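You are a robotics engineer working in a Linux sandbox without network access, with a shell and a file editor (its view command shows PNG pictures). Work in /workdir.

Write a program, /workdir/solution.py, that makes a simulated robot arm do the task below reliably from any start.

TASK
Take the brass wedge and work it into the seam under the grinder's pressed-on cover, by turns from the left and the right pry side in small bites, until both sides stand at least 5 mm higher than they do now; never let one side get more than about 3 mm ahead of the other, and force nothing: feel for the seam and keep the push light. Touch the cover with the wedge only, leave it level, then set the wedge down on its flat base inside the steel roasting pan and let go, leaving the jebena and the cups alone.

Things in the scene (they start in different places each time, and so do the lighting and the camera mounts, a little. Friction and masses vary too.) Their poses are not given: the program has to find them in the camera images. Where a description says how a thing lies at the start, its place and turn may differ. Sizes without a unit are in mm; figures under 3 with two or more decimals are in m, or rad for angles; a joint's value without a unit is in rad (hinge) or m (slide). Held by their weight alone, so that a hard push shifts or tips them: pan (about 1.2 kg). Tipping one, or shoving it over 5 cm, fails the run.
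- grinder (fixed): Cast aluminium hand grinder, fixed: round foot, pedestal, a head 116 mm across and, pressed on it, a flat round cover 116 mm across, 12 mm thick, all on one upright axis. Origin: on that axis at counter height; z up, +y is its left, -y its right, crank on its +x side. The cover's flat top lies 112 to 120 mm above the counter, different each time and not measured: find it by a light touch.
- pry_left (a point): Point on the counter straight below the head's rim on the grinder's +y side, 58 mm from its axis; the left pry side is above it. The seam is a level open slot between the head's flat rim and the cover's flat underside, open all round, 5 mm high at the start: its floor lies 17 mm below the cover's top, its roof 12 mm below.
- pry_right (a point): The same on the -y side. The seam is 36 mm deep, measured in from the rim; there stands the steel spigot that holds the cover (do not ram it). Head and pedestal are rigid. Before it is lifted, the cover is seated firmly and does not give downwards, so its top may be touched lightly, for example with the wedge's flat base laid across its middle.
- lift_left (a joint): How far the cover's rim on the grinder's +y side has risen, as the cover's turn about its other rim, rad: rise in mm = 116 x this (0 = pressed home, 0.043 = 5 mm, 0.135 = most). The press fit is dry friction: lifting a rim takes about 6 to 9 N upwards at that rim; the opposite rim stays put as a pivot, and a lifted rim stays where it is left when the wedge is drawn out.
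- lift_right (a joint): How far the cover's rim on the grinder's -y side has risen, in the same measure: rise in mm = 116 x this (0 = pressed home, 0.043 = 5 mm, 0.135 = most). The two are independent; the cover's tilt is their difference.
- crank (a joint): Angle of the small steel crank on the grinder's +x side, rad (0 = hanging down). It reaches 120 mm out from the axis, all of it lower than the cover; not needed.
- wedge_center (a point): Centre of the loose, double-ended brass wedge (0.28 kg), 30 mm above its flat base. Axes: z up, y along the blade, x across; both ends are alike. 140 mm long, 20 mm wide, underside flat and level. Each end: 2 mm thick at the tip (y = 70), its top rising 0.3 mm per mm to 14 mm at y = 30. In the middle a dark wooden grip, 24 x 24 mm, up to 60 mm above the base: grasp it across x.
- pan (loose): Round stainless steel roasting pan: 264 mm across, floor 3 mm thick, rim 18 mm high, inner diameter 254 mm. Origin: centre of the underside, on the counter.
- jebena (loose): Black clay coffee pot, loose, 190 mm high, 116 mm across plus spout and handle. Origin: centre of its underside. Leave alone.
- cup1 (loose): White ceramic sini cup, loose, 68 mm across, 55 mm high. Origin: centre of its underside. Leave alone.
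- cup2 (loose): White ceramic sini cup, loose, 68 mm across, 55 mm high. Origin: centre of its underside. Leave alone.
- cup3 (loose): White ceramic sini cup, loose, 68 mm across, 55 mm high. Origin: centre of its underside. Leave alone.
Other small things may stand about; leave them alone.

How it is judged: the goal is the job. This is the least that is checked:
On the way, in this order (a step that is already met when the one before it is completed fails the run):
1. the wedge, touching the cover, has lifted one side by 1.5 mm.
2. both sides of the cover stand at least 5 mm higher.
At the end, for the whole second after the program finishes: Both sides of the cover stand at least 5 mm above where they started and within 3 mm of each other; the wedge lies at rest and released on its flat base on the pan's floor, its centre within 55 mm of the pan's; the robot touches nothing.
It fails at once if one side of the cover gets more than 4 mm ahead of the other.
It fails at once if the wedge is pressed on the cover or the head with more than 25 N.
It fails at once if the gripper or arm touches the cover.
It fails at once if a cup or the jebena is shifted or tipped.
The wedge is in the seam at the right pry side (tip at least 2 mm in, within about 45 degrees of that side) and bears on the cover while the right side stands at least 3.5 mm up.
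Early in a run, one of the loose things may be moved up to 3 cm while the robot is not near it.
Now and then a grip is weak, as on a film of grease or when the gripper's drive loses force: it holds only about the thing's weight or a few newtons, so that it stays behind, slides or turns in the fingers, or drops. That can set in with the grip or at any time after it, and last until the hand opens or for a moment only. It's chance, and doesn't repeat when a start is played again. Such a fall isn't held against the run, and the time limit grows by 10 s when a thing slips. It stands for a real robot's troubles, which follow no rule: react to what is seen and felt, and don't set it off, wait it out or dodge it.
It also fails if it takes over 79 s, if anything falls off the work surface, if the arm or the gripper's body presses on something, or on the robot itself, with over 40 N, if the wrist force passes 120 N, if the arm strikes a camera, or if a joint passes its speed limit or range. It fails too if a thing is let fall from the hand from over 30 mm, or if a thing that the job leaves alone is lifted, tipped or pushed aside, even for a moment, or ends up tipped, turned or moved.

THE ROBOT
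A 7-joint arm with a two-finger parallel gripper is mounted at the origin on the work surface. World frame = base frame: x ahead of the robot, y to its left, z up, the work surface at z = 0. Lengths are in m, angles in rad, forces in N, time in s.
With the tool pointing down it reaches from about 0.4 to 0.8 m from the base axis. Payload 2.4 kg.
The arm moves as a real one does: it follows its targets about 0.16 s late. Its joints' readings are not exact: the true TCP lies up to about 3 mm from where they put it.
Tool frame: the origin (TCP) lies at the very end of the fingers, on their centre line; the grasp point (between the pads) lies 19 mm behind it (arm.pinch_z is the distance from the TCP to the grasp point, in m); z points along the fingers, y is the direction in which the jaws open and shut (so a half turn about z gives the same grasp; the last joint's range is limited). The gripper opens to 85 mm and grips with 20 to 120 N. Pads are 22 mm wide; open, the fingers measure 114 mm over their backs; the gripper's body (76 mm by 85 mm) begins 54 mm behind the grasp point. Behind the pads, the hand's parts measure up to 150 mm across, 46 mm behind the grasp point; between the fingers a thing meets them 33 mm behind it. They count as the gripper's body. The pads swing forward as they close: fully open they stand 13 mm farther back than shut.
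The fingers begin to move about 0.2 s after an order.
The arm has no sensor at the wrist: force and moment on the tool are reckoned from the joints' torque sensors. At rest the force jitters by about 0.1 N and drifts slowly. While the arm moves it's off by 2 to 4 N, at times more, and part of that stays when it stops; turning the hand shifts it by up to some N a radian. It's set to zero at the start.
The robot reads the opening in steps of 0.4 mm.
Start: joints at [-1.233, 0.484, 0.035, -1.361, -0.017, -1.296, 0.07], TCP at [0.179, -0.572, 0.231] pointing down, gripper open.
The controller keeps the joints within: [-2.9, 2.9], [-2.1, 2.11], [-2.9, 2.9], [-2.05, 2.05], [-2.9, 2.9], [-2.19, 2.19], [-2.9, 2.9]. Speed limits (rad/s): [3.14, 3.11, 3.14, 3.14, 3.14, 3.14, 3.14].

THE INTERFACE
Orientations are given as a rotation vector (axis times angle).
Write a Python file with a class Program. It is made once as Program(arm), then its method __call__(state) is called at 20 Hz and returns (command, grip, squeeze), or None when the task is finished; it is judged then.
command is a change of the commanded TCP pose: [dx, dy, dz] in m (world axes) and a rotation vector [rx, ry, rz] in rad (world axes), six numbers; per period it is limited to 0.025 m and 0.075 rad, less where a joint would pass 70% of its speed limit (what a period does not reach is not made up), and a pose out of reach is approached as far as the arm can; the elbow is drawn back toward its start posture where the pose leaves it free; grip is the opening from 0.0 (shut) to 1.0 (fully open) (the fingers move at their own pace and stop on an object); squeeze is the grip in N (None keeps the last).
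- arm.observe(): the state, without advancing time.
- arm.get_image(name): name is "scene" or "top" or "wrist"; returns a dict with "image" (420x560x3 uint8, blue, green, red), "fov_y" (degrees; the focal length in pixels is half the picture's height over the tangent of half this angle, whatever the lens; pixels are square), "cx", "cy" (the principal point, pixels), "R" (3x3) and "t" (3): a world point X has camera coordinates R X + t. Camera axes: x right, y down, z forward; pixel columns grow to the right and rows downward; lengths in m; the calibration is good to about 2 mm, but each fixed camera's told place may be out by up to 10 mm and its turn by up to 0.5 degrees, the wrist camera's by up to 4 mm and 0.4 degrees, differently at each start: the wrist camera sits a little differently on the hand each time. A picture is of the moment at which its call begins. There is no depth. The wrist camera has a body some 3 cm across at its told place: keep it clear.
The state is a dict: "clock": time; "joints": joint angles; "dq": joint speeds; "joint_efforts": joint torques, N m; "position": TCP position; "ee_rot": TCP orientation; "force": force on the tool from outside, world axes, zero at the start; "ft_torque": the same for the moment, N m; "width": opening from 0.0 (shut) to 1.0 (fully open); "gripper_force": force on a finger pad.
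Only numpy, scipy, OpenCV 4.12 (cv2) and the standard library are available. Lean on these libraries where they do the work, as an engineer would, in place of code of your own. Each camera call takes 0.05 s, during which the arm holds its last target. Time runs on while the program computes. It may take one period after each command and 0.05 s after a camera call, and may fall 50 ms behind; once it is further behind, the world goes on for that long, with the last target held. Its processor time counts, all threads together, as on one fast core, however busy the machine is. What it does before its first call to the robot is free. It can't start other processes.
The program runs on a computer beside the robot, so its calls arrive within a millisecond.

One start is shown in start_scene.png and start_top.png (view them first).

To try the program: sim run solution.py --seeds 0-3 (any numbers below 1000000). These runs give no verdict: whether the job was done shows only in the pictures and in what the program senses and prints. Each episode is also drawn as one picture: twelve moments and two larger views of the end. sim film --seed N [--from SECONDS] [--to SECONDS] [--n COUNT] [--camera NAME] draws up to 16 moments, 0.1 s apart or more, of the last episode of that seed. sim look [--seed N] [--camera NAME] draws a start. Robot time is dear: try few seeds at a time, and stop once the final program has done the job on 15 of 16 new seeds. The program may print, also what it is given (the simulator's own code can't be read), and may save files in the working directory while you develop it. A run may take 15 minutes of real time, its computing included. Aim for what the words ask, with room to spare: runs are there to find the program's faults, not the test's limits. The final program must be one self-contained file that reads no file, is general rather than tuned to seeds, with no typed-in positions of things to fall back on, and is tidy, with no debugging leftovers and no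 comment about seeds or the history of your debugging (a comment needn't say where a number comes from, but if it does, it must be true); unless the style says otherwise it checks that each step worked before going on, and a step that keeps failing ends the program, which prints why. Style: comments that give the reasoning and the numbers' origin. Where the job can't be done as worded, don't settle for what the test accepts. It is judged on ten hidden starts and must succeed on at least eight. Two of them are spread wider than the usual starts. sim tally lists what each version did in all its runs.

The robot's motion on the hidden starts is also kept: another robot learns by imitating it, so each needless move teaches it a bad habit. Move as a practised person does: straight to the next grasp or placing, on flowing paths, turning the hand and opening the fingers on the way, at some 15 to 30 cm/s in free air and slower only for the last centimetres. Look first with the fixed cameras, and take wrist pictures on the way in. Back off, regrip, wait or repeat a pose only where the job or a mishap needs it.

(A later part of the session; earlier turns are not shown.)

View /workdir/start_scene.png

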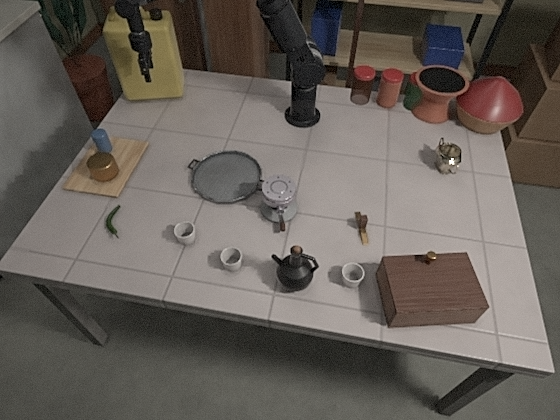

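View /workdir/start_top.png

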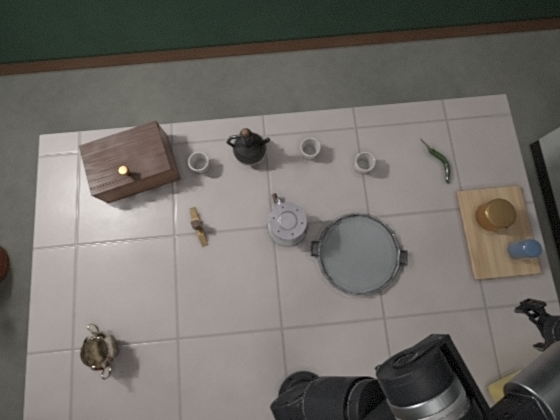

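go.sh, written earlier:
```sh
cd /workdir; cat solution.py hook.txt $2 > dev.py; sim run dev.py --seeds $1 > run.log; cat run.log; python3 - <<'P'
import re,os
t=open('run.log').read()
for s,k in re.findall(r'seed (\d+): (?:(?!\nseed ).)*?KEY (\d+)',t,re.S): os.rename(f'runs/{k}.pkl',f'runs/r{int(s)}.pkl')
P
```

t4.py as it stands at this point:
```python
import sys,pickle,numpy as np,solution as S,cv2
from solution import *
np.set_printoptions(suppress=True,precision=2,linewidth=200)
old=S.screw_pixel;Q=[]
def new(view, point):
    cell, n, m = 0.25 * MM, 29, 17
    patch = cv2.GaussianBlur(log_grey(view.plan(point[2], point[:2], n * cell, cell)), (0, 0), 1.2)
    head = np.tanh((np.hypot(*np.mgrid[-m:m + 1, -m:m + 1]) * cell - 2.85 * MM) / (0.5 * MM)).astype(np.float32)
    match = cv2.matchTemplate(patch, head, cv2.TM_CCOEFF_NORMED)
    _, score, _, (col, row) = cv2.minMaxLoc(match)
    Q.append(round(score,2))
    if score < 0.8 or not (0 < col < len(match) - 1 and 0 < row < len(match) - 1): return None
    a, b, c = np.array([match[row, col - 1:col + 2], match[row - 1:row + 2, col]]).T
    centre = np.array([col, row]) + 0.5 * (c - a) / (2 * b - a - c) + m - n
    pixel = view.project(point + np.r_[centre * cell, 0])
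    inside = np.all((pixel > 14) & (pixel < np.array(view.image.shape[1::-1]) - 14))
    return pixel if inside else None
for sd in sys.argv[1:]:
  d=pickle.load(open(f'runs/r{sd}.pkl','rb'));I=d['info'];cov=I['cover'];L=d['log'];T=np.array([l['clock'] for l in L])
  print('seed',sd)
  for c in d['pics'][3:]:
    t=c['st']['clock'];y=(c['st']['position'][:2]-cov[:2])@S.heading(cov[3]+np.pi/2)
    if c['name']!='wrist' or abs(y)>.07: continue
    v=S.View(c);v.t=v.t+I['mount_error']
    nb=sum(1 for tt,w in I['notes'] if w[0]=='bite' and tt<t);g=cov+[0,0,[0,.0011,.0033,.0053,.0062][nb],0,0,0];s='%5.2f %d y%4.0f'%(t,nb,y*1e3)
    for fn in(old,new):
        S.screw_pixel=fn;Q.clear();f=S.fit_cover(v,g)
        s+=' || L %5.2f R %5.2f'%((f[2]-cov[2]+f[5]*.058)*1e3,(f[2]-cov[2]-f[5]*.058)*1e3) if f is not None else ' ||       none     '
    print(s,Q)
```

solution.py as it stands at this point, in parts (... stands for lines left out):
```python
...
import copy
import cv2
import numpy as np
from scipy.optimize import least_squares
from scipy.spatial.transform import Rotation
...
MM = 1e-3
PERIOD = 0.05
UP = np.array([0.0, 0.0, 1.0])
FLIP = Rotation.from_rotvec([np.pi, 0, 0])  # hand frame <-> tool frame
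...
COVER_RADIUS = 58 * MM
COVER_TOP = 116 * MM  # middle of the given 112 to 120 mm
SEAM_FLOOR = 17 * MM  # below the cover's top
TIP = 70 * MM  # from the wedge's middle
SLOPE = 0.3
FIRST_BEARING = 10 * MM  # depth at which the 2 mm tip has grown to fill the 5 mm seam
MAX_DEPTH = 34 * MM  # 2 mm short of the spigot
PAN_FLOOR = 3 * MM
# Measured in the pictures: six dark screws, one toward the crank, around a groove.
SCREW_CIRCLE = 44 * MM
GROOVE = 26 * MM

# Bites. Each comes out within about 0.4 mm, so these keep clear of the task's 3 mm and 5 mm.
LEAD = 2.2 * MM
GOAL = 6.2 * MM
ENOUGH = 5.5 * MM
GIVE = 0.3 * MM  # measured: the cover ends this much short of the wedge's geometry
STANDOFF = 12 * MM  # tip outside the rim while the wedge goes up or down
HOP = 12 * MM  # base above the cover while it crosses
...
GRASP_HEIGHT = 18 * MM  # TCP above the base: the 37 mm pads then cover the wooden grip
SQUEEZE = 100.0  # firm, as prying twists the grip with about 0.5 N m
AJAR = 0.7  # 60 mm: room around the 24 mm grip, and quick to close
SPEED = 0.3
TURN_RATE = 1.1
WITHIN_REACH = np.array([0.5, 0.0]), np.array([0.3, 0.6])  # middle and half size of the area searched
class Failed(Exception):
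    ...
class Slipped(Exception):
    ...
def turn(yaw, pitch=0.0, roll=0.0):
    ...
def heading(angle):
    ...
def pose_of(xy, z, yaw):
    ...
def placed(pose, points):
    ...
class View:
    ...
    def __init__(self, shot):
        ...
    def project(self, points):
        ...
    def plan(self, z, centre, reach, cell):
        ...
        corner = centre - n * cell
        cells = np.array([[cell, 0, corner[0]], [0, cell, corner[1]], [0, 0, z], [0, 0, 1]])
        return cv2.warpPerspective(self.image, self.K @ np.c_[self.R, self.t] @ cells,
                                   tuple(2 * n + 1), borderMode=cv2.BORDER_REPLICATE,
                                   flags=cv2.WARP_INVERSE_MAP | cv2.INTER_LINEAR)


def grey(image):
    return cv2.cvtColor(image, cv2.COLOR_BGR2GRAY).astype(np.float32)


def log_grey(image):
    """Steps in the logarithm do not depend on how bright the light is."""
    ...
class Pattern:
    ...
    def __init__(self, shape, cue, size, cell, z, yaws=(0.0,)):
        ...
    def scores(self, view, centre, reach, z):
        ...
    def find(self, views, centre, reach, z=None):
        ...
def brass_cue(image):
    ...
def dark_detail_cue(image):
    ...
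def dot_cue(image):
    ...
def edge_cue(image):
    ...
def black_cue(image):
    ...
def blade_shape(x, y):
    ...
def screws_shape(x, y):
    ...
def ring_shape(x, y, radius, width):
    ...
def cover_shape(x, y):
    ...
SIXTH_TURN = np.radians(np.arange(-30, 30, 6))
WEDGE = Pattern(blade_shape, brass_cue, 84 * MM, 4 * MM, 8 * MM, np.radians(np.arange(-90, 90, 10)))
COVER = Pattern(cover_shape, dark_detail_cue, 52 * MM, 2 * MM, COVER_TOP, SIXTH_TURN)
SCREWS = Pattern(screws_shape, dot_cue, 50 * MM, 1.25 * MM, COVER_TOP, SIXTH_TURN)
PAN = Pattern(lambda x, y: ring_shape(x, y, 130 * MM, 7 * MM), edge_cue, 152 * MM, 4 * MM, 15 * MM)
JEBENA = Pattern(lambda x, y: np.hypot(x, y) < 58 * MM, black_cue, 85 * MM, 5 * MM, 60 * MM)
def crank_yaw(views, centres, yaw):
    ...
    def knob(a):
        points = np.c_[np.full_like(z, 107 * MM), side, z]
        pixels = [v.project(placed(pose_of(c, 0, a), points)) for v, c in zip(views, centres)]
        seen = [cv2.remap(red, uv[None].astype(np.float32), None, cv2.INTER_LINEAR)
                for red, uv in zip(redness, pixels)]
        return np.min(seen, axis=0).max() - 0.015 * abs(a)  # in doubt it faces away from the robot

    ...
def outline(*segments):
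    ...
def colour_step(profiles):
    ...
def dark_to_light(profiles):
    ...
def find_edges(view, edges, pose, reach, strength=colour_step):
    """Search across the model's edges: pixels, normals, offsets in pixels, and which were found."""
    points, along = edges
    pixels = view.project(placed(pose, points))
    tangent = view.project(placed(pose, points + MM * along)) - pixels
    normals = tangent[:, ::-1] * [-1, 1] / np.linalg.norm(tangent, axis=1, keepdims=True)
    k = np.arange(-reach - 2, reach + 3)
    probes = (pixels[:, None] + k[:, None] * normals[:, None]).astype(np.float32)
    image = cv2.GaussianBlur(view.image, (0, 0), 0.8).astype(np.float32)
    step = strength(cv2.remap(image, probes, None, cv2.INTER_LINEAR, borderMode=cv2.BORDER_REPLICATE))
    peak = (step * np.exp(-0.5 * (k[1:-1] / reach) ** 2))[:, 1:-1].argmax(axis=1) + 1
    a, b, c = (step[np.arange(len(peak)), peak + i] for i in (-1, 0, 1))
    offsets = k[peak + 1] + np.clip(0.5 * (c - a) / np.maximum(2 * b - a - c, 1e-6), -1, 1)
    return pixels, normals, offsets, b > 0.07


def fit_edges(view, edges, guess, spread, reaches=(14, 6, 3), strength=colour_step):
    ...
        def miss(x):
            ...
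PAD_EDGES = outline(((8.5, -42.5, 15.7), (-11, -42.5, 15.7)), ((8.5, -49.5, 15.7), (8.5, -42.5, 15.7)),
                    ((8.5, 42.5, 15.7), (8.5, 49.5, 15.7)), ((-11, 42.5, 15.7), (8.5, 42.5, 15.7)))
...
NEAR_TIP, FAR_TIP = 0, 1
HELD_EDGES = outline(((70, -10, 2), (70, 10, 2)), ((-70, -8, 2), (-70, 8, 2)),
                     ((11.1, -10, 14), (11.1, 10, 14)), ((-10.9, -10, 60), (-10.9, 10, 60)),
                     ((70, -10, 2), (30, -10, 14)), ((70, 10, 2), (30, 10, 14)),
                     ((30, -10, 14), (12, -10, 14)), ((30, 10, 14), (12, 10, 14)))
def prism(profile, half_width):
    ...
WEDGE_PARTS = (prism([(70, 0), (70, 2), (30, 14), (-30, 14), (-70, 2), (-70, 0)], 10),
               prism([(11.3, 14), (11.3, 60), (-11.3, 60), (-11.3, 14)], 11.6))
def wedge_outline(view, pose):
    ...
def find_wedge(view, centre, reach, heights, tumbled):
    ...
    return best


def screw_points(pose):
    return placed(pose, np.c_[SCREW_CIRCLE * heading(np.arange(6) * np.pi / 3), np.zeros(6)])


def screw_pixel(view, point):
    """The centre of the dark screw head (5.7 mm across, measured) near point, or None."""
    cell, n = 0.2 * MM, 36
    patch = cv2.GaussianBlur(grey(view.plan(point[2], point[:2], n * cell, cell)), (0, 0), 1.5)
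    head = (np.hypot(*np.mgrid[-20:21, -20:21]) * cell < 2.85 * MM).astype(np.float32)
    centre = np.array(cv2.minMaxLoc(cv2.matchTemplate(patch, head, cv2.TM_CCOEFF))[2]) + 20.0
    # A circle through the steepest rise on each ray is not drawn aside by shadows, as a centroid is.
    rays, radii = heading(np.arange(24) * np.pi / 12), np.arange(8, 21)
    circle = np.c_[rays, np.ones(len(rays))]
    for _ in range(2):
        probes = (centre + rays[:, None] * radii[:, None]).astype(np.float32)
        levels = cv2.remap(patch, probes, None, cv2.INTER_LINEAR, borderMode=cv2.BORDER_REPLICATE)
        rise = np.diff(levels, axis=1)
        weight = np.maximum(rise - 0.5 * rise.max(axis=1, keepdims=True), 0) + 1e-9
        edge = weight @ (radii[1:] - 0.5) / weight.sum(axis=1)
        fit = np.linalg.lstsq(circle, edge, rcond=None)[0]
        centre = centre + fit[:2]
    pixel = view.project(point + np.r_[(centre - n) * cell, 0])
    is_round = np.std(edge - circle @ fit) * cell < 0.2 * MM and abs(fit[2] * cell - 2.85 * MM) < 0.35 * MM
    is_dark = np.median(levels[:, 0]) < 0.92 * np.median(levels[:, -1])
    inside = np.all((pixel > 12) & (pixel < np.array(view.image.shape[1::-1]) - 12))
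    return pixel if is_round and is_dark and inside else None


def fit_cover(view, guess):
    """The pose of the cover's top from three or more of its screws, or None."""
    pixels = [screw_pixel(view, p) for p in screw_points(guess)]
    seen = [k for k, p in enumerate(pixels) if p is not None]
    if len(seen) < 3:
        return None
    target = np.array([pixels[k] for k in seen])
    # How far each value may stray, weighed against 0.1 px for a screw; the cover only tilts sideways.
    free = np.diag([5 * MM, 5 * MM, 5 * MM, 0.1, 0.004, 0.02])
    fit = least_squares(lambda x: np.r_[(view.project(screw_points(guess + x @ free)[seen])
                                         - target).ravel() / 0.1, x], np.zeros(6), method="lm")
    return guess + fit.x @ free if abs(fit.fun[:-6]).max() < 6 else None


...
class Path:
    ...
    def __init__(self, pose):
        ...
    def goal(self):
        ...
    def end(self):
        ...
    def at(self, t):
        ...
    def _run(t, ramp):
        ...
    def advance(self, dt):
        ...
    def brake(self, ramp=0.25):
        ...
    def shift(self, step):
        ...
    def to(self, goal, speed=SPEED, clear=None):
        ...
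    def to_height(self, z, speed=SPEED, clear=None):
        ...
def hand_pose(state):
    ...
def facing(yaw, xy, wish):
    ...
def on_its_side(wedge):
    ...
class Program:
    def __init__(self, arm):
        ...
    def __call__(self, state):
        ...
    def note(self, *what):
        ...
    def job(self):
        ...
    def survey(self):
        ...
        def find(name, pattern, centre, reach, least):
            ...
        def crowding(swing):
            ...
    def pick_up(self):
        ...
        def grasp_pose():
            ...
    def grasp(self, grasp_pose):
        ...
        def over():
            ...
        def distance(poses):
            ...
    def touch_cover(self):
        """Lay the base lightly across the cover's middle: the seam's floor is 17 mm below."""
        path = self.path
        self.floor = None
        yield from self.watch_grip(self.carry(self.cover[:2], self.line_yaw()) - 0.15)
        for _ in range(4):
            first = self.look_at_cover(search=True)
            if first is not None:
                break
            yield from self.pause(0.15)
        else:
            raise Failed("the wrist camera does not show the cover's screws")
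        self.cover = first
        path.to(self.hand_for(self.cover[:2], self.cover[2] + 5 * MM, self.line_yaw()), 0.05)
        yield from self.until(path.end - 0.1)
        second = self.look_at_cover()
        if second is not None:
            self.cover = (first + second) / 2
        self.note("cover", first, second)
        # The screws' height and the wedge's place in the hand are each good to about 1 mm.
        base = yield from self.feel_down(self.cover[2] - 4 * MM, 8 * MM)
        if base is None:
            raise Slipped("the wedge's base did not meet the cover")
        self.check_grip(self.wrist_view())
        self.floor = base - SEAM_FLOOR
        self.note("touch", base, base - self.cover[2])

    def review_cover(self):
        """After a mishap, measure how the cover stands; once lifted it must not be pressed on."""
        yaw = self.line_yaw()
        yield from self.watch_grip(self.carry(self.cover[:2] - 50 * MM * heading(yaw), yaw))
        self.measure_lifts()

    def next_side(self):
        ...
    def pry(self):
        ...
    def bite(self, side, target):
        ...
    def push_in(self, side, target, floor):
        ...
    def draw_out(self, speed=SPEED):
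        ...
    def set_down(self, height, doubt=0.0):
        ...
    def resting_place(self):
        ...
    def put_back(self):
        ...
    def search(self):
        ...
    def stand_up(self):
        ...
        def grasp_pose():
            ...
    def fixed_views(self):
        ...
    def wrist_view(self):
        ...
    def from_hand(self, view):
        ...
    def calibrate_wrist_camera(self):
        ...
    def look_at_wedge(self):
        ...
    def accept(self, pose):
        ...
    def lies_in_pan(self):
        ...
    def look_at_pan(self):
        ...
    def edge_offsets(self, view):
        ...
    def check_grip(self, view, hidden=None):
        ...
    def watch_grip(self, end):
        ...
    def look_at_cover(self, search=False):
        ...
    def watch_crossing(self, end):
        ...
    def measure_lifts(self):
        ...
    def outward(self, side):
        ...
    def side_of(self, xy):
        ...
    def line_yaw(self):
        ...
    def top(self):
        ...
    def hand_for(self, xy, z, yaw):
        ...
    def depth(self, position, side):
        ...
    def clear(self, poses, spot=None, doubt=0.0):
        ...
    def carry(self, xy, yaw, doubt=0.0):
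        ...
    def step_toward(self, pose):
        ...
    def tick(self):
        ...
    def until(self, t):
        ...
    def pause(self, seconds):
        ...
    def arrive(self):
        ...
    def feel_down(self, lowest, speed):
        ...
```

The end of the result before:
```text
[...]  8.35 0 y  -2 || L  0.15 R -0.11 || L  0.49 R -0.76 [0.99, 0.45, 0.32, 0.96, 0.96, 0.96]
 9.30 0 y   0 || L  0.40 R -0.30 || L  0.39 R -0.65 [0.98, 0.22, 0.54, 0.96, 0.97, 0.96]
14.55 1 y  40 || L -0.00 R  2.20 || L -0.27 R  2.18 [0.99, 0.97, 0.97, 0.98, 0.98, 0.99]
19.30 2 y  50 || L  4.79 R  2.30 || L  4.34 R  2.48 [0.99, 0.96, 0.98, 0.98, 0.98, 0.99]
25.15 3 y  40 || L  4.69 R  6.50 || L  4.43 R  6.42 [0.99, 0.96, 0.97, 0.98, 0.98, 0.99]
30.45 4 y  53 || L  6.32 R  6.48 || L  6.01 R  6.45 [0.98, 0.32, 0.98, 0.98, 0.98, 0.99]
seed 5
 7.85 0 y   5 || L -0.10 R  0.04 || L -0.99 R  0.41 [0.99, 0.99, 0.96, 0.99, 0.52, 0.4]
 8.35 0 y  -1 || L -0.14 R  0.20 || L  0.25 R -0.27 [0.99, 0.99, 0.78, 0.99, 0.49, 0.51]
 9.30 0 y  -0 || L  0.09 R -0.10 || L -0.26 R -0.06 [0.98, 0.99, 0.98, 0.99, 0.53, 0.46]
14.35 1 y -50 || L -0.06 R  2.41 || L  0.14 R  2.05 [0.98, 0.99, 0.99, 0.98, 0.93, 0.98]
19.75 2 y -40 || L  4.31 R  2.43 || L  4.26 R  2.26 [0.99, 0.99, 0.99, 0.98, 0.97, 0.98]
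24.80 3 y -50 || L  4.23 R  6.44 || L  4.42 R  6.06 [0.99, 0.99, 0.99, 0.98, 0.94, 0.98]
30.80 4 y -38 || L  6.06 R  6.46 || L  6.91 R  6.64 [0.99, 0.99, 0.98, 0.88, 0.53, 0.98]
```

```bash
cd /workdir; python3 - <<'E'
s=open('t4.py').read()
a=s.index('def new');b=s.index('for sd in')
s=s[:a]+'''def new(view, point):
    cell, n = 0.2 * MM, 38
    patch = cv2.GaussianBlur(grey(view.plan(point[2], point[:2], n * cell, cell)), (0, 0), 1.8)
    head = (np.hypot(*np.mgrid[-20:21, -20:21]) * cell < 2.85 * MM).astype(np.float32)
    centre = np.array(cv2.minMaxLoc(cv2.matchTemplate(patch, head, cv2.TM_CCOEFF))[2]) + 20.0
    angles, radii = np.arange(24) * np.pi / 12, np.arange(6, 24)
    rays=heading(angles)
    oval = np.c_[rays, np.ones(len(rays)), heading(2*angles)]
    for _ in range(3):
        probes = (centre + rays[:, None] * radii[:, None]).astype(np.float32)
        levels = cv2.remap(patch, probes, None, cv2.INTER_LINEAR, borderMode=cv2.BORDER_REPLICATE)
        rise = np.diff(levels, axis=1)
        weight = np.maximum(rise - 0.4 * rise.max(axis=1, keepdims=True), 0) + 1e-9
        edge = weight @ (radii[1:] - 0.5) / weight.sum(axis=1)
        fit = np.linalg.lstsq(oval, edge, rcond=None)[0]
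        centre = centre + fit[:2]
    pixel = view.project(point + np.r_[(centre - n) * cell, 0])
    Q.append('%.2f/%.1f'%(np.std(edge - oval @ fit) * .2,fit[2]*.2))
    is_round = np.std(edge - oval @ fit) * cell < 0.22 * MM and abs(fit[2] * cell - 2.85 * MM) < 0.35 * MM
    is_dark = np.median(levels[:, 0]) < 0.92 * np.median(levels[:, -1])
    inside = np.all((pixel > 14) & (pixel < np.array(view.image.shape[1::-1]) - 14))
    return pixel if is_round and is_dark and inside else None
'''+s[b:]
open('t4.py','w').write(s)
E
python3 t4.py 0 1 2 3 4 5
```

```text
seed 0
 5.85 0 y -17 || L  0.21 R  0.08 || L  0.23 R  0.05 ['0.07/2.9', '0.49/2.9', '0.44/3.8', '0.11/3.0', '0.05/3.0', '0.07/2.9']
 6.30 0 y  -2 || L  0.48 R -0.02 || L  0.47 R  0.01 ['0.05/2.9', '0.70/2.8', '0.60/2.5', '0.09/3.0', '0.07/3.0', '0.07/2.9']
12.65 1 y  49 || L  2.87 R -0.22 || L  2.85 R -0.19 ['0.05/2.9', '0.06/3.0', '0.05/2.9', '0.07/2.9', '0.05/3.0', '0.03/2.9']
18.35 2 y  24 || L  3.24 R  4.83 || L  2.56 R  5.53 ['0.06/2.9', '0.58/2.7', '0.15/2.6', '0.12/2.9', '0.05/3.0', '0.05/2.9']
23.80 3 y  49 || L  6.38 R  5.14 || L  6.35 R  5.19 ['0.05/2.9', '0.06/3.0', '0.03/2.9', '0.06/2.9', '0.05/3.0', '0.04/2.9']
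29.65 4 y  23 || L  6.25 R  6.48 || L  6.24 R  6.54 ['0.08/2.9', '0.05/3.0', '0.64/3.0', '0.09/2.9', '0.41/2.9', '0.06/2.9']
seed 1
 7.75 0 y  20 || L  0.68 R -0.31 || L  0.60 R -0.23 ['0.07/3.0', '0.86/2.9', '0.34/2.3', '0.02/3.0', '0.03/3.1', '0.60/3.5']
 8.20 0 y   2 || L  0.63 R -0.22 || L  0.61 R -0.23 ['0.07/3.0', '0.64/2.8', '0.68/2.8', '0.04/3.0', '0.04/3.1', '0.09/2.9']
14.55 1 y  26 || L  0.46 R  2.86 || L  0.46 R  2.87 ['0.04/3.0', '0.66/2.8', '0.06/2.9', '0.05/3.0', '0.04/3.1', '0.05/3.0']
19.60 2 y  51 || L  5.75 R  3.20 || L  5.75 R  3.20 ['0.05/3.0', '0.10/3.1', '0.05/2.9', '0.05/3.0', '0.09/3.0', '0.07/2.9']
25.50 3 y  26 || L  5.74 R  6.52 || L  5.73 R  6.54 ['0.06/3.0', '0.61/3.2', '0.11/2.8', '0.04/3.0', '0.04/3.1', '0.10/2.9']
30.80 4 y  56 || L  6.70 R  6.95 || L  6.69 R  6.88 ['0.06/3.0', '0.08/3.1', '0.64/3.3', '0.19/3.0', '0.09/3.0', '0.05/3.0']
seed 2
 6.15 0 y  -8 || L -0.55 R  0.83 || L -0.62 R  0.87 ['0.11/2.8', '0.68/3.2', '0.68/3.1', '0.06/2.9', '0.06/2.9', '0.56/2.6']
 6.70 0 y   3 || L -0.49 R  0.33 || L -0.49 R  0.33 ['0.13/2.9', '0.54/3.2', '0.44/2.9', '0.06/3.0', '0.08/3.0', '0.08/2.8']
 7.70 0 y   1 || L -0.14 R  0.17 || L -0.18 R  0.17 ['0.04/2.9', '0.43/3.1', '0.62/2.9', '0.05/3.0', '0.07/3.0', '0.06/2.8']
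12.90 1 y  51 ||       none      || L  2.32 R -0.13 ['0.17/2.6', '0.10/2.7', '0.06/2.6', '0.11/2.7', '0.11/2.7', '0.09/2.6']
18.30 2 y  40 ||       none      || L  2.29 R  4.80 ['0.20/2.5', '0.13/2.7', '0.08/2.6', '0.13/2.7', '0.11/2.6', '0.11/2.6']
23.65 3 y  51 ||       none      || L  6.54 R  4.56 ['0.07/2.6', '0.15/2.7', '0.05/2.7', '0.12/2.7', '0.22/2.6', '0.13/2.6']
29.60 4 y  37 ||       none      || L  6.01 R  5.76 ['0.78/2.6', '0.19/2.7', '0.26/2.5', '0.12/2.6', '0.17/2.7', '0.34/2.7']
seed 3
 6.25 0 y -21 || L  0.35 R -0.34 || L  0.23 R  0.07 ['0.33/3.1', '0.48/2.9', '0.51/3.0', '0.05/3.0', '0.08/3.0', '0.07/2.9']
 6.75 0 y  -2 || L -0.06 R  0.06 || L -0.05 R  0.06 ['0.07/3.0', '0.33/2.1', '0.48/2.9', '0.04/3.0', '0.08/3.0', '0.04/2.9']
 7.70 0 y   0 || L  0.08 R -0.02 || L  0.05 R -0.01 ['0.06/3.0', '0.37/2.9', '0.43/3.0', '0.05/2.9', '0.08/3.0', '0.04/2.9']
12.80 1 y  50 || L  2.31 R -0.24 || L  2.30 R -0.23 ['0.10/2.9', '0.08/3.1', '0.09/2.8', '0.06/2.9', '0.05/3.0', '0.04/2.9']
18.20 2 y  40 || L  2.36 R  4.35 || L  2.35 R  4.36 ['0.05/2.9', '0.07/3.1', '0.07/2.9', '0.04/2.9', '0.09/3.0', '0.04/2.9']
23.40 3 y  50 || L  6.55 R  4.36 || L  6.54 R  4.38 ['0.08/2.9', '0.06/3.1', '0.05/2.9', '0.07/2.9', '0.02/3.0', '0.05/2.9']
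29.35 4 y  47 || L  6.70 R  6.30 || L  6.68 R  6.27 ['0.11/2.9', '0.09/3.0', '0.05/2.9', '0.18/1.8', '0.08/3.0', '0.08/2.9']
seed 4
 7.85 0 y  13 || L  0.05 R -0.06 || L  0.12 R -0.12 ['0.07/2.9', '0.84/3.0', '0.26/1.7', '0.09/3.0', '0.06/3.0', '0.04/2.9']
 8.35 0 y  -2 || L  0.15 R -0.11 || L  0.40 R -0.19 ['0.05/2.9', '0.41/3.2', '0.66/2.8', '0.11/3.1', '0.05/3.0', '0.07/2.9']
 9.30 0 y   0 || L  0.40 R -0.30 || L  0.55 R -0.35 ['0.07/2.9', '0.52/3.2', '0.48/2.9', '0.13/3.1', '0.07/3.0', '0.04/2.9']
14.55 1 y  40 || L -0.00 R  2.20 || L -0.01 R  2.21 ['0.06/2.9', '0.03/3.0', '0.06/2.9', '0.05/2.9', '0.05/3.0', '0.02/2.9']
19.30 2 y  50 || L  4.79 R  2.30 || L  4.82 R  2.27 ['0.05/2.9', '0.08/3.0', '0.04/2.9', '0.06/2.9', '0.04/3.0', '0.03/2.9']
25.15 3 y  40 || L  4.69 R  6.50 || L  4.72 R  6.49 ['0.06/2.9', '0.06/3.0', '0.04/2.9', '0.03/2.9', '0.04/3.0', '0.03/2.9']
30.45 4 y  53 || L  6.32 R  6.48 || L  6.34 R  6.48 ['0.04/2.9', '0.64/2.9', '0.03/2.9', '0.06/3.0', '0.03/3.0', '0.02/2.9']
seed 5
 7.85 0 y   5 || L -0.10 R  0.04 || L -0.03 R -0.00 ['0.07/2.9', '0.10/2.9', '0.03/2.8', '0.06/2.9', '0.63/2.6', '0.51/3.4']
 8.35 0 y  -1 || L -0.14 R  0.20 || L -0.13 R  0.18 ['0.07/2.9', '0.07/2.9', '0.07/2.8', '0.10/2.9', '0.44/2.5', '0.57/3.0']
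 9.30 0 y  -0 || L  0.09 R -0.10 || L  0.10 R -0.13 ['0.09/2.9', '0.07/3.0', '0.08/2.8', '0.08/3.0', '0.72/3.1', '0.45/3.0']
14.35 1 y -50 || L -0.06 R  2.41 || L -0.10 R  2.41 ['0.09/2.9', '0.07/2.9', '0.04/2.8', '0.06/3.0', '0.03/3.1', '0.08/2.9']
19.75 2 y -40 || L  4.31 R  2.43 || L  4.32 R  2.41 ['0.07/2.9', '0.07/2.9', '0.05/2.9', '0.07/2.9', '0.05/3.0', '0.07/2.8']
24.80 3 y -50 || L  4.23 R  6.44 || L  4.21 R  6.44 ['0.07/2.8', '0.04/2.9', '0.06/2.8', '0.07/2.9', '0.04/3.0', '0.07/2.9']
30.80 4 y -38 || L  6.06 R  6.46 || L  6.43 R  6.64 ['0.07/2.9', '0.06/3.0', '0.06/2.8', '0.16/2.8', '0.42/2.8', '0.09/2.9']
```

```bash
cd /workdir; python3 - <<'E'
s=open('solution.py').read()
a=s.index('def screw_pixel');b=s.index('def fit_cover')
s=s[:a]+'''def screw_pixel(view, point):
    """The centre of the dark screw head near point, or None if it is not there in full."""
    cell, n, m = 0.2 * MM, 38, 20
    patch = cv2.GaussianBlur(grey(view.plan(point[2], point[:2], n * cell, cell)), (0, 0), 1.8)
    head = (np.hypot(*np.mgrid[-m:m + 1, -m:m + 1]) * cell < SCREW_HEAD).astype(np.float32)
    centre = np.array(cv2.minMaxLoc(cv2.matchTemplate(patch, head, cv2.TM_CCOEFF))[2], float) + m
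    # Shadows would draw a centroid aside, so fit the steepest rise on rays from the centre
    # instead; as an oval, because in dim light the hand's motion smears the head.
    angles, radii = np.arange(24) * np.pi / 12, np.arange(6, 24)
    oval = np.c_[heading(angles), np.ones(len(angles)), heading(2 * angles)]
    for _ in range(3):
        levels = sample(patch, centre + heading(angles)[:, None] * radii[:, None])
        rise = np.diff(levels, axis=1)
        weight = np.maximum(rise - 0.4 * rise.max(axis=1, keepdims=True), 0) + 1e-9
        edge = weight @ (radii[1:] - 0.5) / weight.sum(axis=1)
        fit = np.linalg.lstsq(oval, edge, rcond=None)[0]
        centre = centre + fit[:2]
    pixel = view.project(point + np.r_[(centre - n) * cell, 0])
    dark, light = np.median(levels[:, [0, -1]], axis=0)
    is_round = np.std(edge - oval @ fit) * cell < 0.25 * MM and abs(fit[2] * cell - SCREW_HEAD) < 0.45 * MM
    stands_alone = dark < 0.92 * light and levels[:, -1].min() > dark + 0.2 * (light - dark)
    inside = np.all((pixel > 14) & (pixel < np.array(view.image.shape[1::-1]) - 14))
    return pixel if is_round and stands_alone and inside else None


'''+s[b:]
s=s.replace("SCREW_CIRCLE = 44 * MM\n","SCREW_CIRCLE = 44 * MM\nSCREW_HEAD = 2.85 * MM\n").replace("six dark screws, one toward the crank, around a groove.","six dark screws, one toward the crank, around a groove (radii).")
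s=s.replace('''def grey(image):''','''def sample(image, pixels):
    return cv2.remap(image, pixels.astype(np.float32), None, cv2.INTER_LINEAR, borderMode=cv2.BORDER_REPLICATE)


def grey(image):''')
s=s.replace('''        seen = [cv2.remap(red, uv[None].astype(np.float32), None, cv2.INTER_LINEAR)
                for red, uv in zip(redness, pixels)]
''','''        seen = [sample(red, uv[None]) for red, uv in zip(redness, pixels)]
''')
s=s.replace('''    probes = (pixels[:, None] + k[:, None] * normals[:, None]).astype(np.float32)
''','').replace("step = strength(cv2.remap(image, probes, None, cv2.INTER_LINEAR, borderMode=cv2.BORDER_REPLICATE))","step = strength(sample(image, pixels[:, None] + k[:, None] * normals[:, None]))")
a=s.index("        for _ in range(4):\n            first");b=s.index("    def review_cover")
s=s[:a]+'''        for _ in range(4):
            pose = self.look_at_cover(search=True)
            if pose is not None:
                break
            yield from self.pause(0.15)
        else:
            raise Failed("the wrist camera does not show the cover's screws")
        self.cover = pose
        path.to(self.hand_for(pose[:2], pose[2] + 3.5 * MM, self.line_yaw()), 0.05)
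        yield from self.until(path.end - 0.1)
        before = self.look_at_cover()
        # Measured: the touch comes within about 1 mm of where the pictures put it.
        base = yield from self.feel_down(pose[2] - 5 * MM, 8 * MM)
        if base is None:
            raise Slipped("the wedge's base did not meet the cover")
        # The two slow, close pictures are the zero from which the lifts are measured.
        close = [p for p in (before, self.look_at_cover()) if p is not None]
        self.cover = np.mean(close or [pose], axis=0)
        self.floor = base - SEAM_FLOOR
        self.note("touch", base, base - self.cover[2], self.cover, len(close))

'''+s[b:]
open('solution.py','w').write(s)
E
cat > fault.txt <<'E'

_Q = Program
class Program(_Q):
    """dev only: open the fingers for a moment at a chosen event."""
    t0 = None
    def __call__(s, st):
        if s.steps is not None and not hasattr(s, 'plan'):
            s.plan = PLANS[int(abs(s.pics[0]['t'][0] * 1e7 + s.pics[0]['t'][1] * 1e8) % 1e6)]
        if s.t0 is not None and st['clock'] < s.t0 + 1.0 and s.plan[3]: st = dict(st, gripper_force=98.)
        r = super().__call__(st)
        if r is None or not hasattr(s, 'plan'): return r
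        if s.t0 is None and s.held is not None and s.plan[0](s, st): s.t0 = st['clock']; print('FAULT at', s.t0, st['position'])
        if s.t0 is not None and st['clock'] < s.t0 + s.plan[2] - .01: r = (r[0], s.plan[1], r[2])
        return r
def off(s, st): return np.linalg.norm(st['position'][:2] - s.cover[:2])
E
python3 - <<'E'
import pickle
for i in range(24):
    c=pickle.load(open(f'/workdir/data/s{i:02d}.pkl','rb'))['top'];print(i,int(abs(c['t'][0]*1e7+c['t'][1]*1e8)%1e6),end='; ')
E
```

```text
0 915321; 1 189674; 2 495527; 3 605534; 4 908089; 5 860475; 6 785076; 7 708730; 8 871251; 9 973710; 10 430742; 11 606822; 12 493459; 13 728799; 14 602008; 15 329619; 16 570036; 17 269910; 18 21861; 19 51846; 20 612154; 21 432656; 22 810019; 23 635355;
```

```bash
cd /workdir; cp fault.txt f1.txt; cat >> f1.txt <<'E'
PLANS = {
 785076: (lambda s, st: s.firm, .31, 1.2, True),                                   # stays behind
 708730: (lambda s, st: s.firm and st['position'][2] > .13 and off(s, st) < .26, .4, .4, True),  # drops in transit
 871251: (lambda s, st: s.bites == 2 and s.where() == 'push_in' and s.depth(st['position'], s.side_of(st['position'][:2])) > .014, .29, .15, True),  # loosens in the seam
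 973710: (lambda s, st: s.bites == 1 and s.where() == 'watch_crossing' and off(s, st) < .1, .4, .4, True),  # drops over the cover
}
E
bash go.sh 6-9 f1.txt
```

```text
seed 6: stopped at 79.00 s: out of time (79.0 s, 0.3 s of it while the program computed)
  peaks (forces smoothed over 0.04 s; joint_speed as a share of its limit): {'wrist_N': 59.36, 'joint_speed': 0.6}
  printed:
    3.32 wedge [ 409.82  257.67   -2.49 -248.58    0.      0.  ] False
    4.17 wedge [ 394.71  247.02    2.14 -241.16    0.      0.  ] False
    5.92 held [ -1.39  -0.11 -18.48   4.88   4.35   0.  ] 0.98 [395.03 247.19  18.4 ] 98.23
    FAULT at 5.9167 [0.4  0.25 0.02]
    At 6.4 s: the wedge has moved in the fingers.
    6.37 pan 0.59 [ 410. -342.] [ 412. -340.]
    7.22 down 38.25
    8.47 wedge [  398.38   269.23     4.09  -249.45    79.99 -1405.86] True
    9.97 wedge [  398.91   265.17    16.18  -255.68   135.31 -1664.45] True
    10.82 wedge [  399.6    263.43     9.89  -260.84     4.68 -1581.76] True
    13.02 pan 0.61 [ 412. -340.] [ 410. -342.]
    17.72 down None
    19.82 wedge [ 390.72  254.1    13.82  580.88   87.12 1805.41] True
    20.02 wedge [ 390.23  252.71   19.06  597.66   49.54 1881.96] True
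    20.87 wedge [ 389.66  253.98   16.83  605.9    93.78 1938.34] True
    23.07 pan 0.6 [ 410. -342.] [ 410. -340.]
    26.57 down None
    28.67 wedge [ 393.92  246.89   16.32  588.17   91.49 1855.21] True
    28.97 wedge [ 393.43  246.81   17.36  589.62   81.   1899.47] True
    29.82 wedge [ 392.18  250.19   12.72  559.42   56.85 1958.79] True
    32.02 pan 0.6 [ 410. -340.] [ 410. -342.]
    35.52 down None
    37.62 wedge [ 393.62  247.75   15.74  606.76   86.94 1851.86] True
    37.87 wedge [ 393.28  247.93   16.76  602.93   92.91 1854.59] True
    38.72 wedge [ 391.38  253.29    7.23  565.24    8.46 1975.19] True
    40.92 pan 0.59 [ 410. -342.] [ 412. -340.]
    44.42 down None
    46.52 wedge [ 392.65  247.5    17.27  596.14   92.67 1851.88] True
    46.77 wedge [ 392.41  247.79   16.85  600.2    87.4  1892.64] True
    47.62 wedge [ 389.43  251.4     9.73  631.97  111.36 1959.37] True
    49.87 pan 0.6 [ 412. -340.] [ 410. -342.]
    53.37 down None
    55.47 wedge [ 392.17  248.53   20.75  549.63  140.74 1759.18] True
    55.72 wedge [ 391.44  250.27   17.36  572.62   96.46 1883.24] True
    At 56.6 s: the wedge is not where it was seen.
    56.82 wedge [ 390.73  253.18   12.49  548.12   88.41 1931.01] True
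    56.82 wedge [ 388.99  253.55    9.14  597.48  107.52 1938.5 ] True
    At 57.3 s: the wedge is not where it was seen.
    57.59 wedge [ 389.84  252.54   11.32  547.65  -29.04 1905.68] True
    57.59 wedge [ 390.59  252.51   11.96  515.19   42.13 1896.89] True
    58.05 wedge [ 390.48  252.63   12.84  527.44   33.95 1922.  ] True
    60.25 pan 0.59 [ 410. -342.] [ 410. -340.]
    63.75 down None
    65.85 wedge [ 393.71  247.56   15.35  597.18   80.6  1845.23] True
    66.10 wedge [ 393.62  247.25   17.56  607.64  100.18 1888.78] True
    66.95 wedge [ 388.92  252.03    4.61  583.05   -5.9  1940.26] True
    69.15 pan 0.6 [ 410. -340.] [ 410. -342.]
    72.65 down None
    74.75 wedge [ 394.    246.58   15.23  541.58   80.02 1762.59] True
    75.05 wedge [ 393.49  246.6    18.32  567.97  103.88 1859.62] True
    75.90 wedge [ 390.38  250.61    7.95  533.87  -36.97 1920.22] True
    78.10 pan 0.6 [ 410. -342.] [ 412. -340.]
seed 7: stopped at 21.25 s: the arm or the gripper's body pressed on something with over 40 N (arm wrist1 on sugar_bowl_near8_c2) (21.25 s, 0.34 s of it while the program computed)
  peaks (forces smoothed over 0.04 s; joint_speed as a share of its limit): {'wrist_N': 10.37, 'joint_speed': 0.54}
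  printed:
    3.76 wedge [ 480.01  383.16   -2.29 -129.62    0.      0.  ] False
    4.61 wedge [ 480.96  382.79   -1.37 -127.68    0.      0.  ] False
    6.31 held [  0.81   0.01 -18.88   5.3    5.48   0.  ] 0.91 [481.11 382.92  18.43] 97.91
    FAULT at 7.7083 [0.53 0.19 0.16]
    At 8.5 s: the wedge has left the fingers.
    11.69 wedge [  569.99    67.09     8.75   933.1    -47.94 -1617.82] True
    12.09 wedge [  570.09    66.68     8.79   938.63   -78.92 -1632.6 ] True
    12.94 wedge [  571.81    69.       9.49   936.82    -8.11 -1576.28] True
    15.14 pan 0.67 [ 506. -410.] [ 528. -402.]
    21.19 down None
seed 8: stopped at 99.01 s: out of time (99.01 s, 0.27 s of it while the program computed)
  peaks (forces smoothed over 0.04 s; joint_speed as a share of its limit): {'wrist_N': 16.36, 'joint_speed': 0.51}
  printed:
    3.37 wedge [595.6  231.69  -2.74 338.67   0.     0.  ] False
    4.22 wedge [595.88 230.69  -1.   337.44   0.     0.  ] False
    5.92 held [  0.18   0.18 -18.92  -2.47   4.94   0.  ] 0.98 [595.99 230.76  18.42] 97.83
    9.22 touch 115.32 -0.64 [496.92  -6.   115.97 174.2   -1.69  -0.92] 2
    13.07 bite -1 2.2 18.46 [ 1.04 -6.01 -3.72] 0.0 False
    14.37 lifts {1: 0.07, -1: 2.17} {1: 0.0, -1: 2.39}
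    FAULT at 17.2667 [0.48 0.11 0.12]
    At 17.6 s: the wedge has moved in the fingers.
    17.62 pan 0.69 [ 492. -258.] [ 492. -260.]
    At 17.8 s: the wedge has left the fingers.
    18.42 wedge [  491.17   141.28     8.78 -1488.44   -57.53 -1527.21] True
    20.02 wedge [  489.19   141.54    10.29 -1485.02   -24.3  -1579.1 ] True
    20.87 wedge [  488.61   141.59    10.68 -1483.59   -23.28 -1584.64] True
    23.02 pan 0.67 [ 492. -260.] [ 492. -258.]
    27.12 down None
    29.22 wedge [ 593.8   236.54   10.96  393.38   74.34 1843.2 ] True
    29.42 wedge [ 593.6   236.34   11.38  375.82   72.48 1792.42] True
    30.27 wedge [ 593.38  236.85   13.97  395.16  112.11 1883.83] True
    32.42 pan 0.66 [ 492. -258.] [ 492. -258.]
    35.87 down None
    37.97 wedge [ 593.72  234.     11.12  375.35   89.99 1753.31] True
    38.17 wedge [ 593.71  234.41   10.76  373.87   65.5  1787.4 ] True
    39.02 wedge [ 593.45  235.28   13.09  387.75   90.47 1899.42] True
    41.17 pan 0.66 [ 492. -258.] [ 492. -258.]
    44.62 down None
    46.72 wedge [ 592.43  238.18   12.18  395.48   67.36 1870.05] True
    46.87 wedge [ 592.2   238.6    12.1   395.89   58.72 1872.56] True
    47.72 wedge [ 592.06  240.07   12.94  394.39   92.6  1955.64] True
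    49.87 pan 0.66 [ 492. -258.] [ 492. -258.]
    53.32 down None
    55.42 wedge [ 594.05  233.41   11.41  405.68   84.84 1839.23] True
    55.62 wedge [ 594.08  233.57   10.67  389.56   85.02 1772.99] True
    56.47 wedge [ 593.32  234.99   12.58  427.21   91.65 1997.65] True
    58.62 pan 0.66 [ 492. -258.] [ 492. -260.]
    62.07 down None
    64.17 wedge [ 594.77  230.72   11.62  362.77   59.76 1753.86] True
    64.42 wedge [ 594.02  231.84   11.16  403.1    54.55 1860.6 ] True
    65.27 wedge [ 594.17  233.74   11.71  387.67   97.94 1960.03] True
    67.42 pan 0.66 [ 492. -260.] [ 492. -258.]
    70.87 down None
    72.97 wedge [ 594.5   232.71   11.25  383.63   62.15 1758.63] True
    73.17 wedge [ 594.42  233.22   10.4   390.65   77.86 1772.4 ] True
    74.02 wedge [ 593.57  234.33   11.79  402.05   92.51 1884.79] True
    76.22 pan 0.66 [ 492. -258.] [ 492. -260.]
    79.67 down None
    81.77 wedge [587.84 247.87  -0.7  370.46  14.07  12.99] False
    82.47 wedge [587.81 247.14  -0.84 372.65   0.     0.  ] False
    83.32 wedge [587.74 246.33  -1.15 371.77   0.     0.  ] False
    85.02 held [  0.57   0.21 -18.92  -3.97   7.15   0.  ] 0.96 [587.83 246.42  18.41] 97.83
    87.12 lifts {1: 3.02, -1: 2.13} {1: 1.45, -1: 2.28}
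    91.22 bite -1 5.22 28.9 [ 0.42 -4.71 -3.1 ] 0.0 False
    92.57 lifts {1: 3.21, -1: 5.14} {1: 3.02, -1: 5.41}
    96.52 bite 1 6.2 29.76 [-2.    5.06 -4.47] -0.29 False
    98.22 lifts {1: 5.98, -1: 5.26} {1: 6.28, -1: 5.28}
seed 9: stopped at 48.25 s: the program stopped with an error, or used up its computing time (48.25 s, 0.15 s of it while the program computed)
  peaks (forces smoothed over 0.04 s; joint_speed as a share of its limit): {'wrist_N': 13.6, 'joint_speed': 0.37}
  printed:
    Traceback (most recent call last):
      File "/workdir/dev.py", line 1085, in __call__
        r = super().__call__(st)
      File "/workdir/dev.py", line 1074, in __call__
        pickle.dump(dict(log=s.log, pics=s.pics, info=info), open(f'runs/{k}.pkl', 'wb')); print('KEY', k)
        ~~~~~~~~~~~^^^^^^^^^^^^^^^^^^^^^^^^^^^^^^^^^^^^^^^^^^^^^^^^^^^^^^^^^^^^^^^^^^^^^^
    _pickle.PicklingError: Can't pickle <function <lambda> at 0x7f0ba300a200>: attribute lookup <lambda> on program failed
    1.75 wedge [ 535.24 -380.17   -4.38  901.27    0.      0.  ] False
    2.60 wedge [ 534.04 -381.28   -1.83  904.24    0.      0.  ] False
    4.30 held [ -0.55  -0.07 -19.14   0.44  -4.16   0.  ] 1.0 [ 534.19 -381.52   18.24] 98.98
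    7.35 touch 117.99 -0.94 [604.28 -63.82 118.93 170.97   6.08  -5.01] 2
    11.20 bite 1 2.2 18.04 [-1.33  5.32 -1.05] 0.0 False
    FAULT at 12.35 [0.59 0.03 0.15]
    12.50 lifts {1: 3.15, -1: -0.05} {1: 2.26, -1: 0.0}
    At 13.1 s: the wedge has left the fingers.
    14.85 wedge [  601.27   -50.63   105.69 -1357.8     15.07   -42.39] True
    15.70 wedge [  603.26   -56.14   116.12 -1388.65    14.51   -12.75] True
    16.10 wedge [  604.18   -57.77   117.58 -1389.28    15.97     0.34] True
    17.70 held [ -0.8   -0.05 -17.39   1.56  11.46   0.  ] 1.0 [604.38 -58.39 135.96] 35.75
    At 17.7 s: the wedge does not sit squarely in the fingers.
    17.70 pan 0.63 [536. 352.] [534. 352.]
    21.90 down -1.2
    23.30 wedge [  534.31  -382.11    -1.34 -1390.05     0.61    -2.44] False
    23.30 wedge [  534.48  -382.11    -1.29 -1391.79     0.       0.  ] False
    23.70 wedge [  534.38  -382.15    -1.29 -1390.28     0.       0.  ] False
    25.40 held [ -0.94  -0.02 -19.71   2.92   0.37   0.  ] 1.0 [ 534.42 -382.66   18.64] 98.87
    27.55 lifts {1: 1.63, -1: -0.04} {1: 2.71, -1: 0.0}
    31.55 bite -1 3.83 23.47 [-0.51 -3.39 -4.87] -0.83 False
    33.15 lifts {1: 1.89, -1: 3.94} {1: 1.63, -1: 3.89}
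    37.00 bite 1 6.12 30.02 [-0.93  6.15 -0.93] 0.0 False
    38.45 lifts {1: 6.44, -1: 4.29} {1: 6.3, -1: 3.92}
    42.55 bite -1 6.2 31.21 [ 0.96 -5.6  -1.37] 0.0 False
    42.55 pan 0.64 [534. 352.] [534. 352.]
    44.40 lifts {1: 6.58, -1: 6.1} {1: 6.37, -1: 6.24}
    46.80 down 2.07
    48.20 wedge [  533.82   351.1      1.78 -1398.27    -3.26    -1.39] False
    Done: the cover is up by 6.4 mm on the left and 6.2 mm on the right.
seed 6 drawn, picture: /workdir/pics/film_42_6.png
seed 7 drawn, picture: /workdir/pics/film_42_7.png
seed 8 drawn, picture: /workdir/pics/film_42_8.png
seed 9 drawn, picture: /workdir/pics/film_42_9.png
4 run
```

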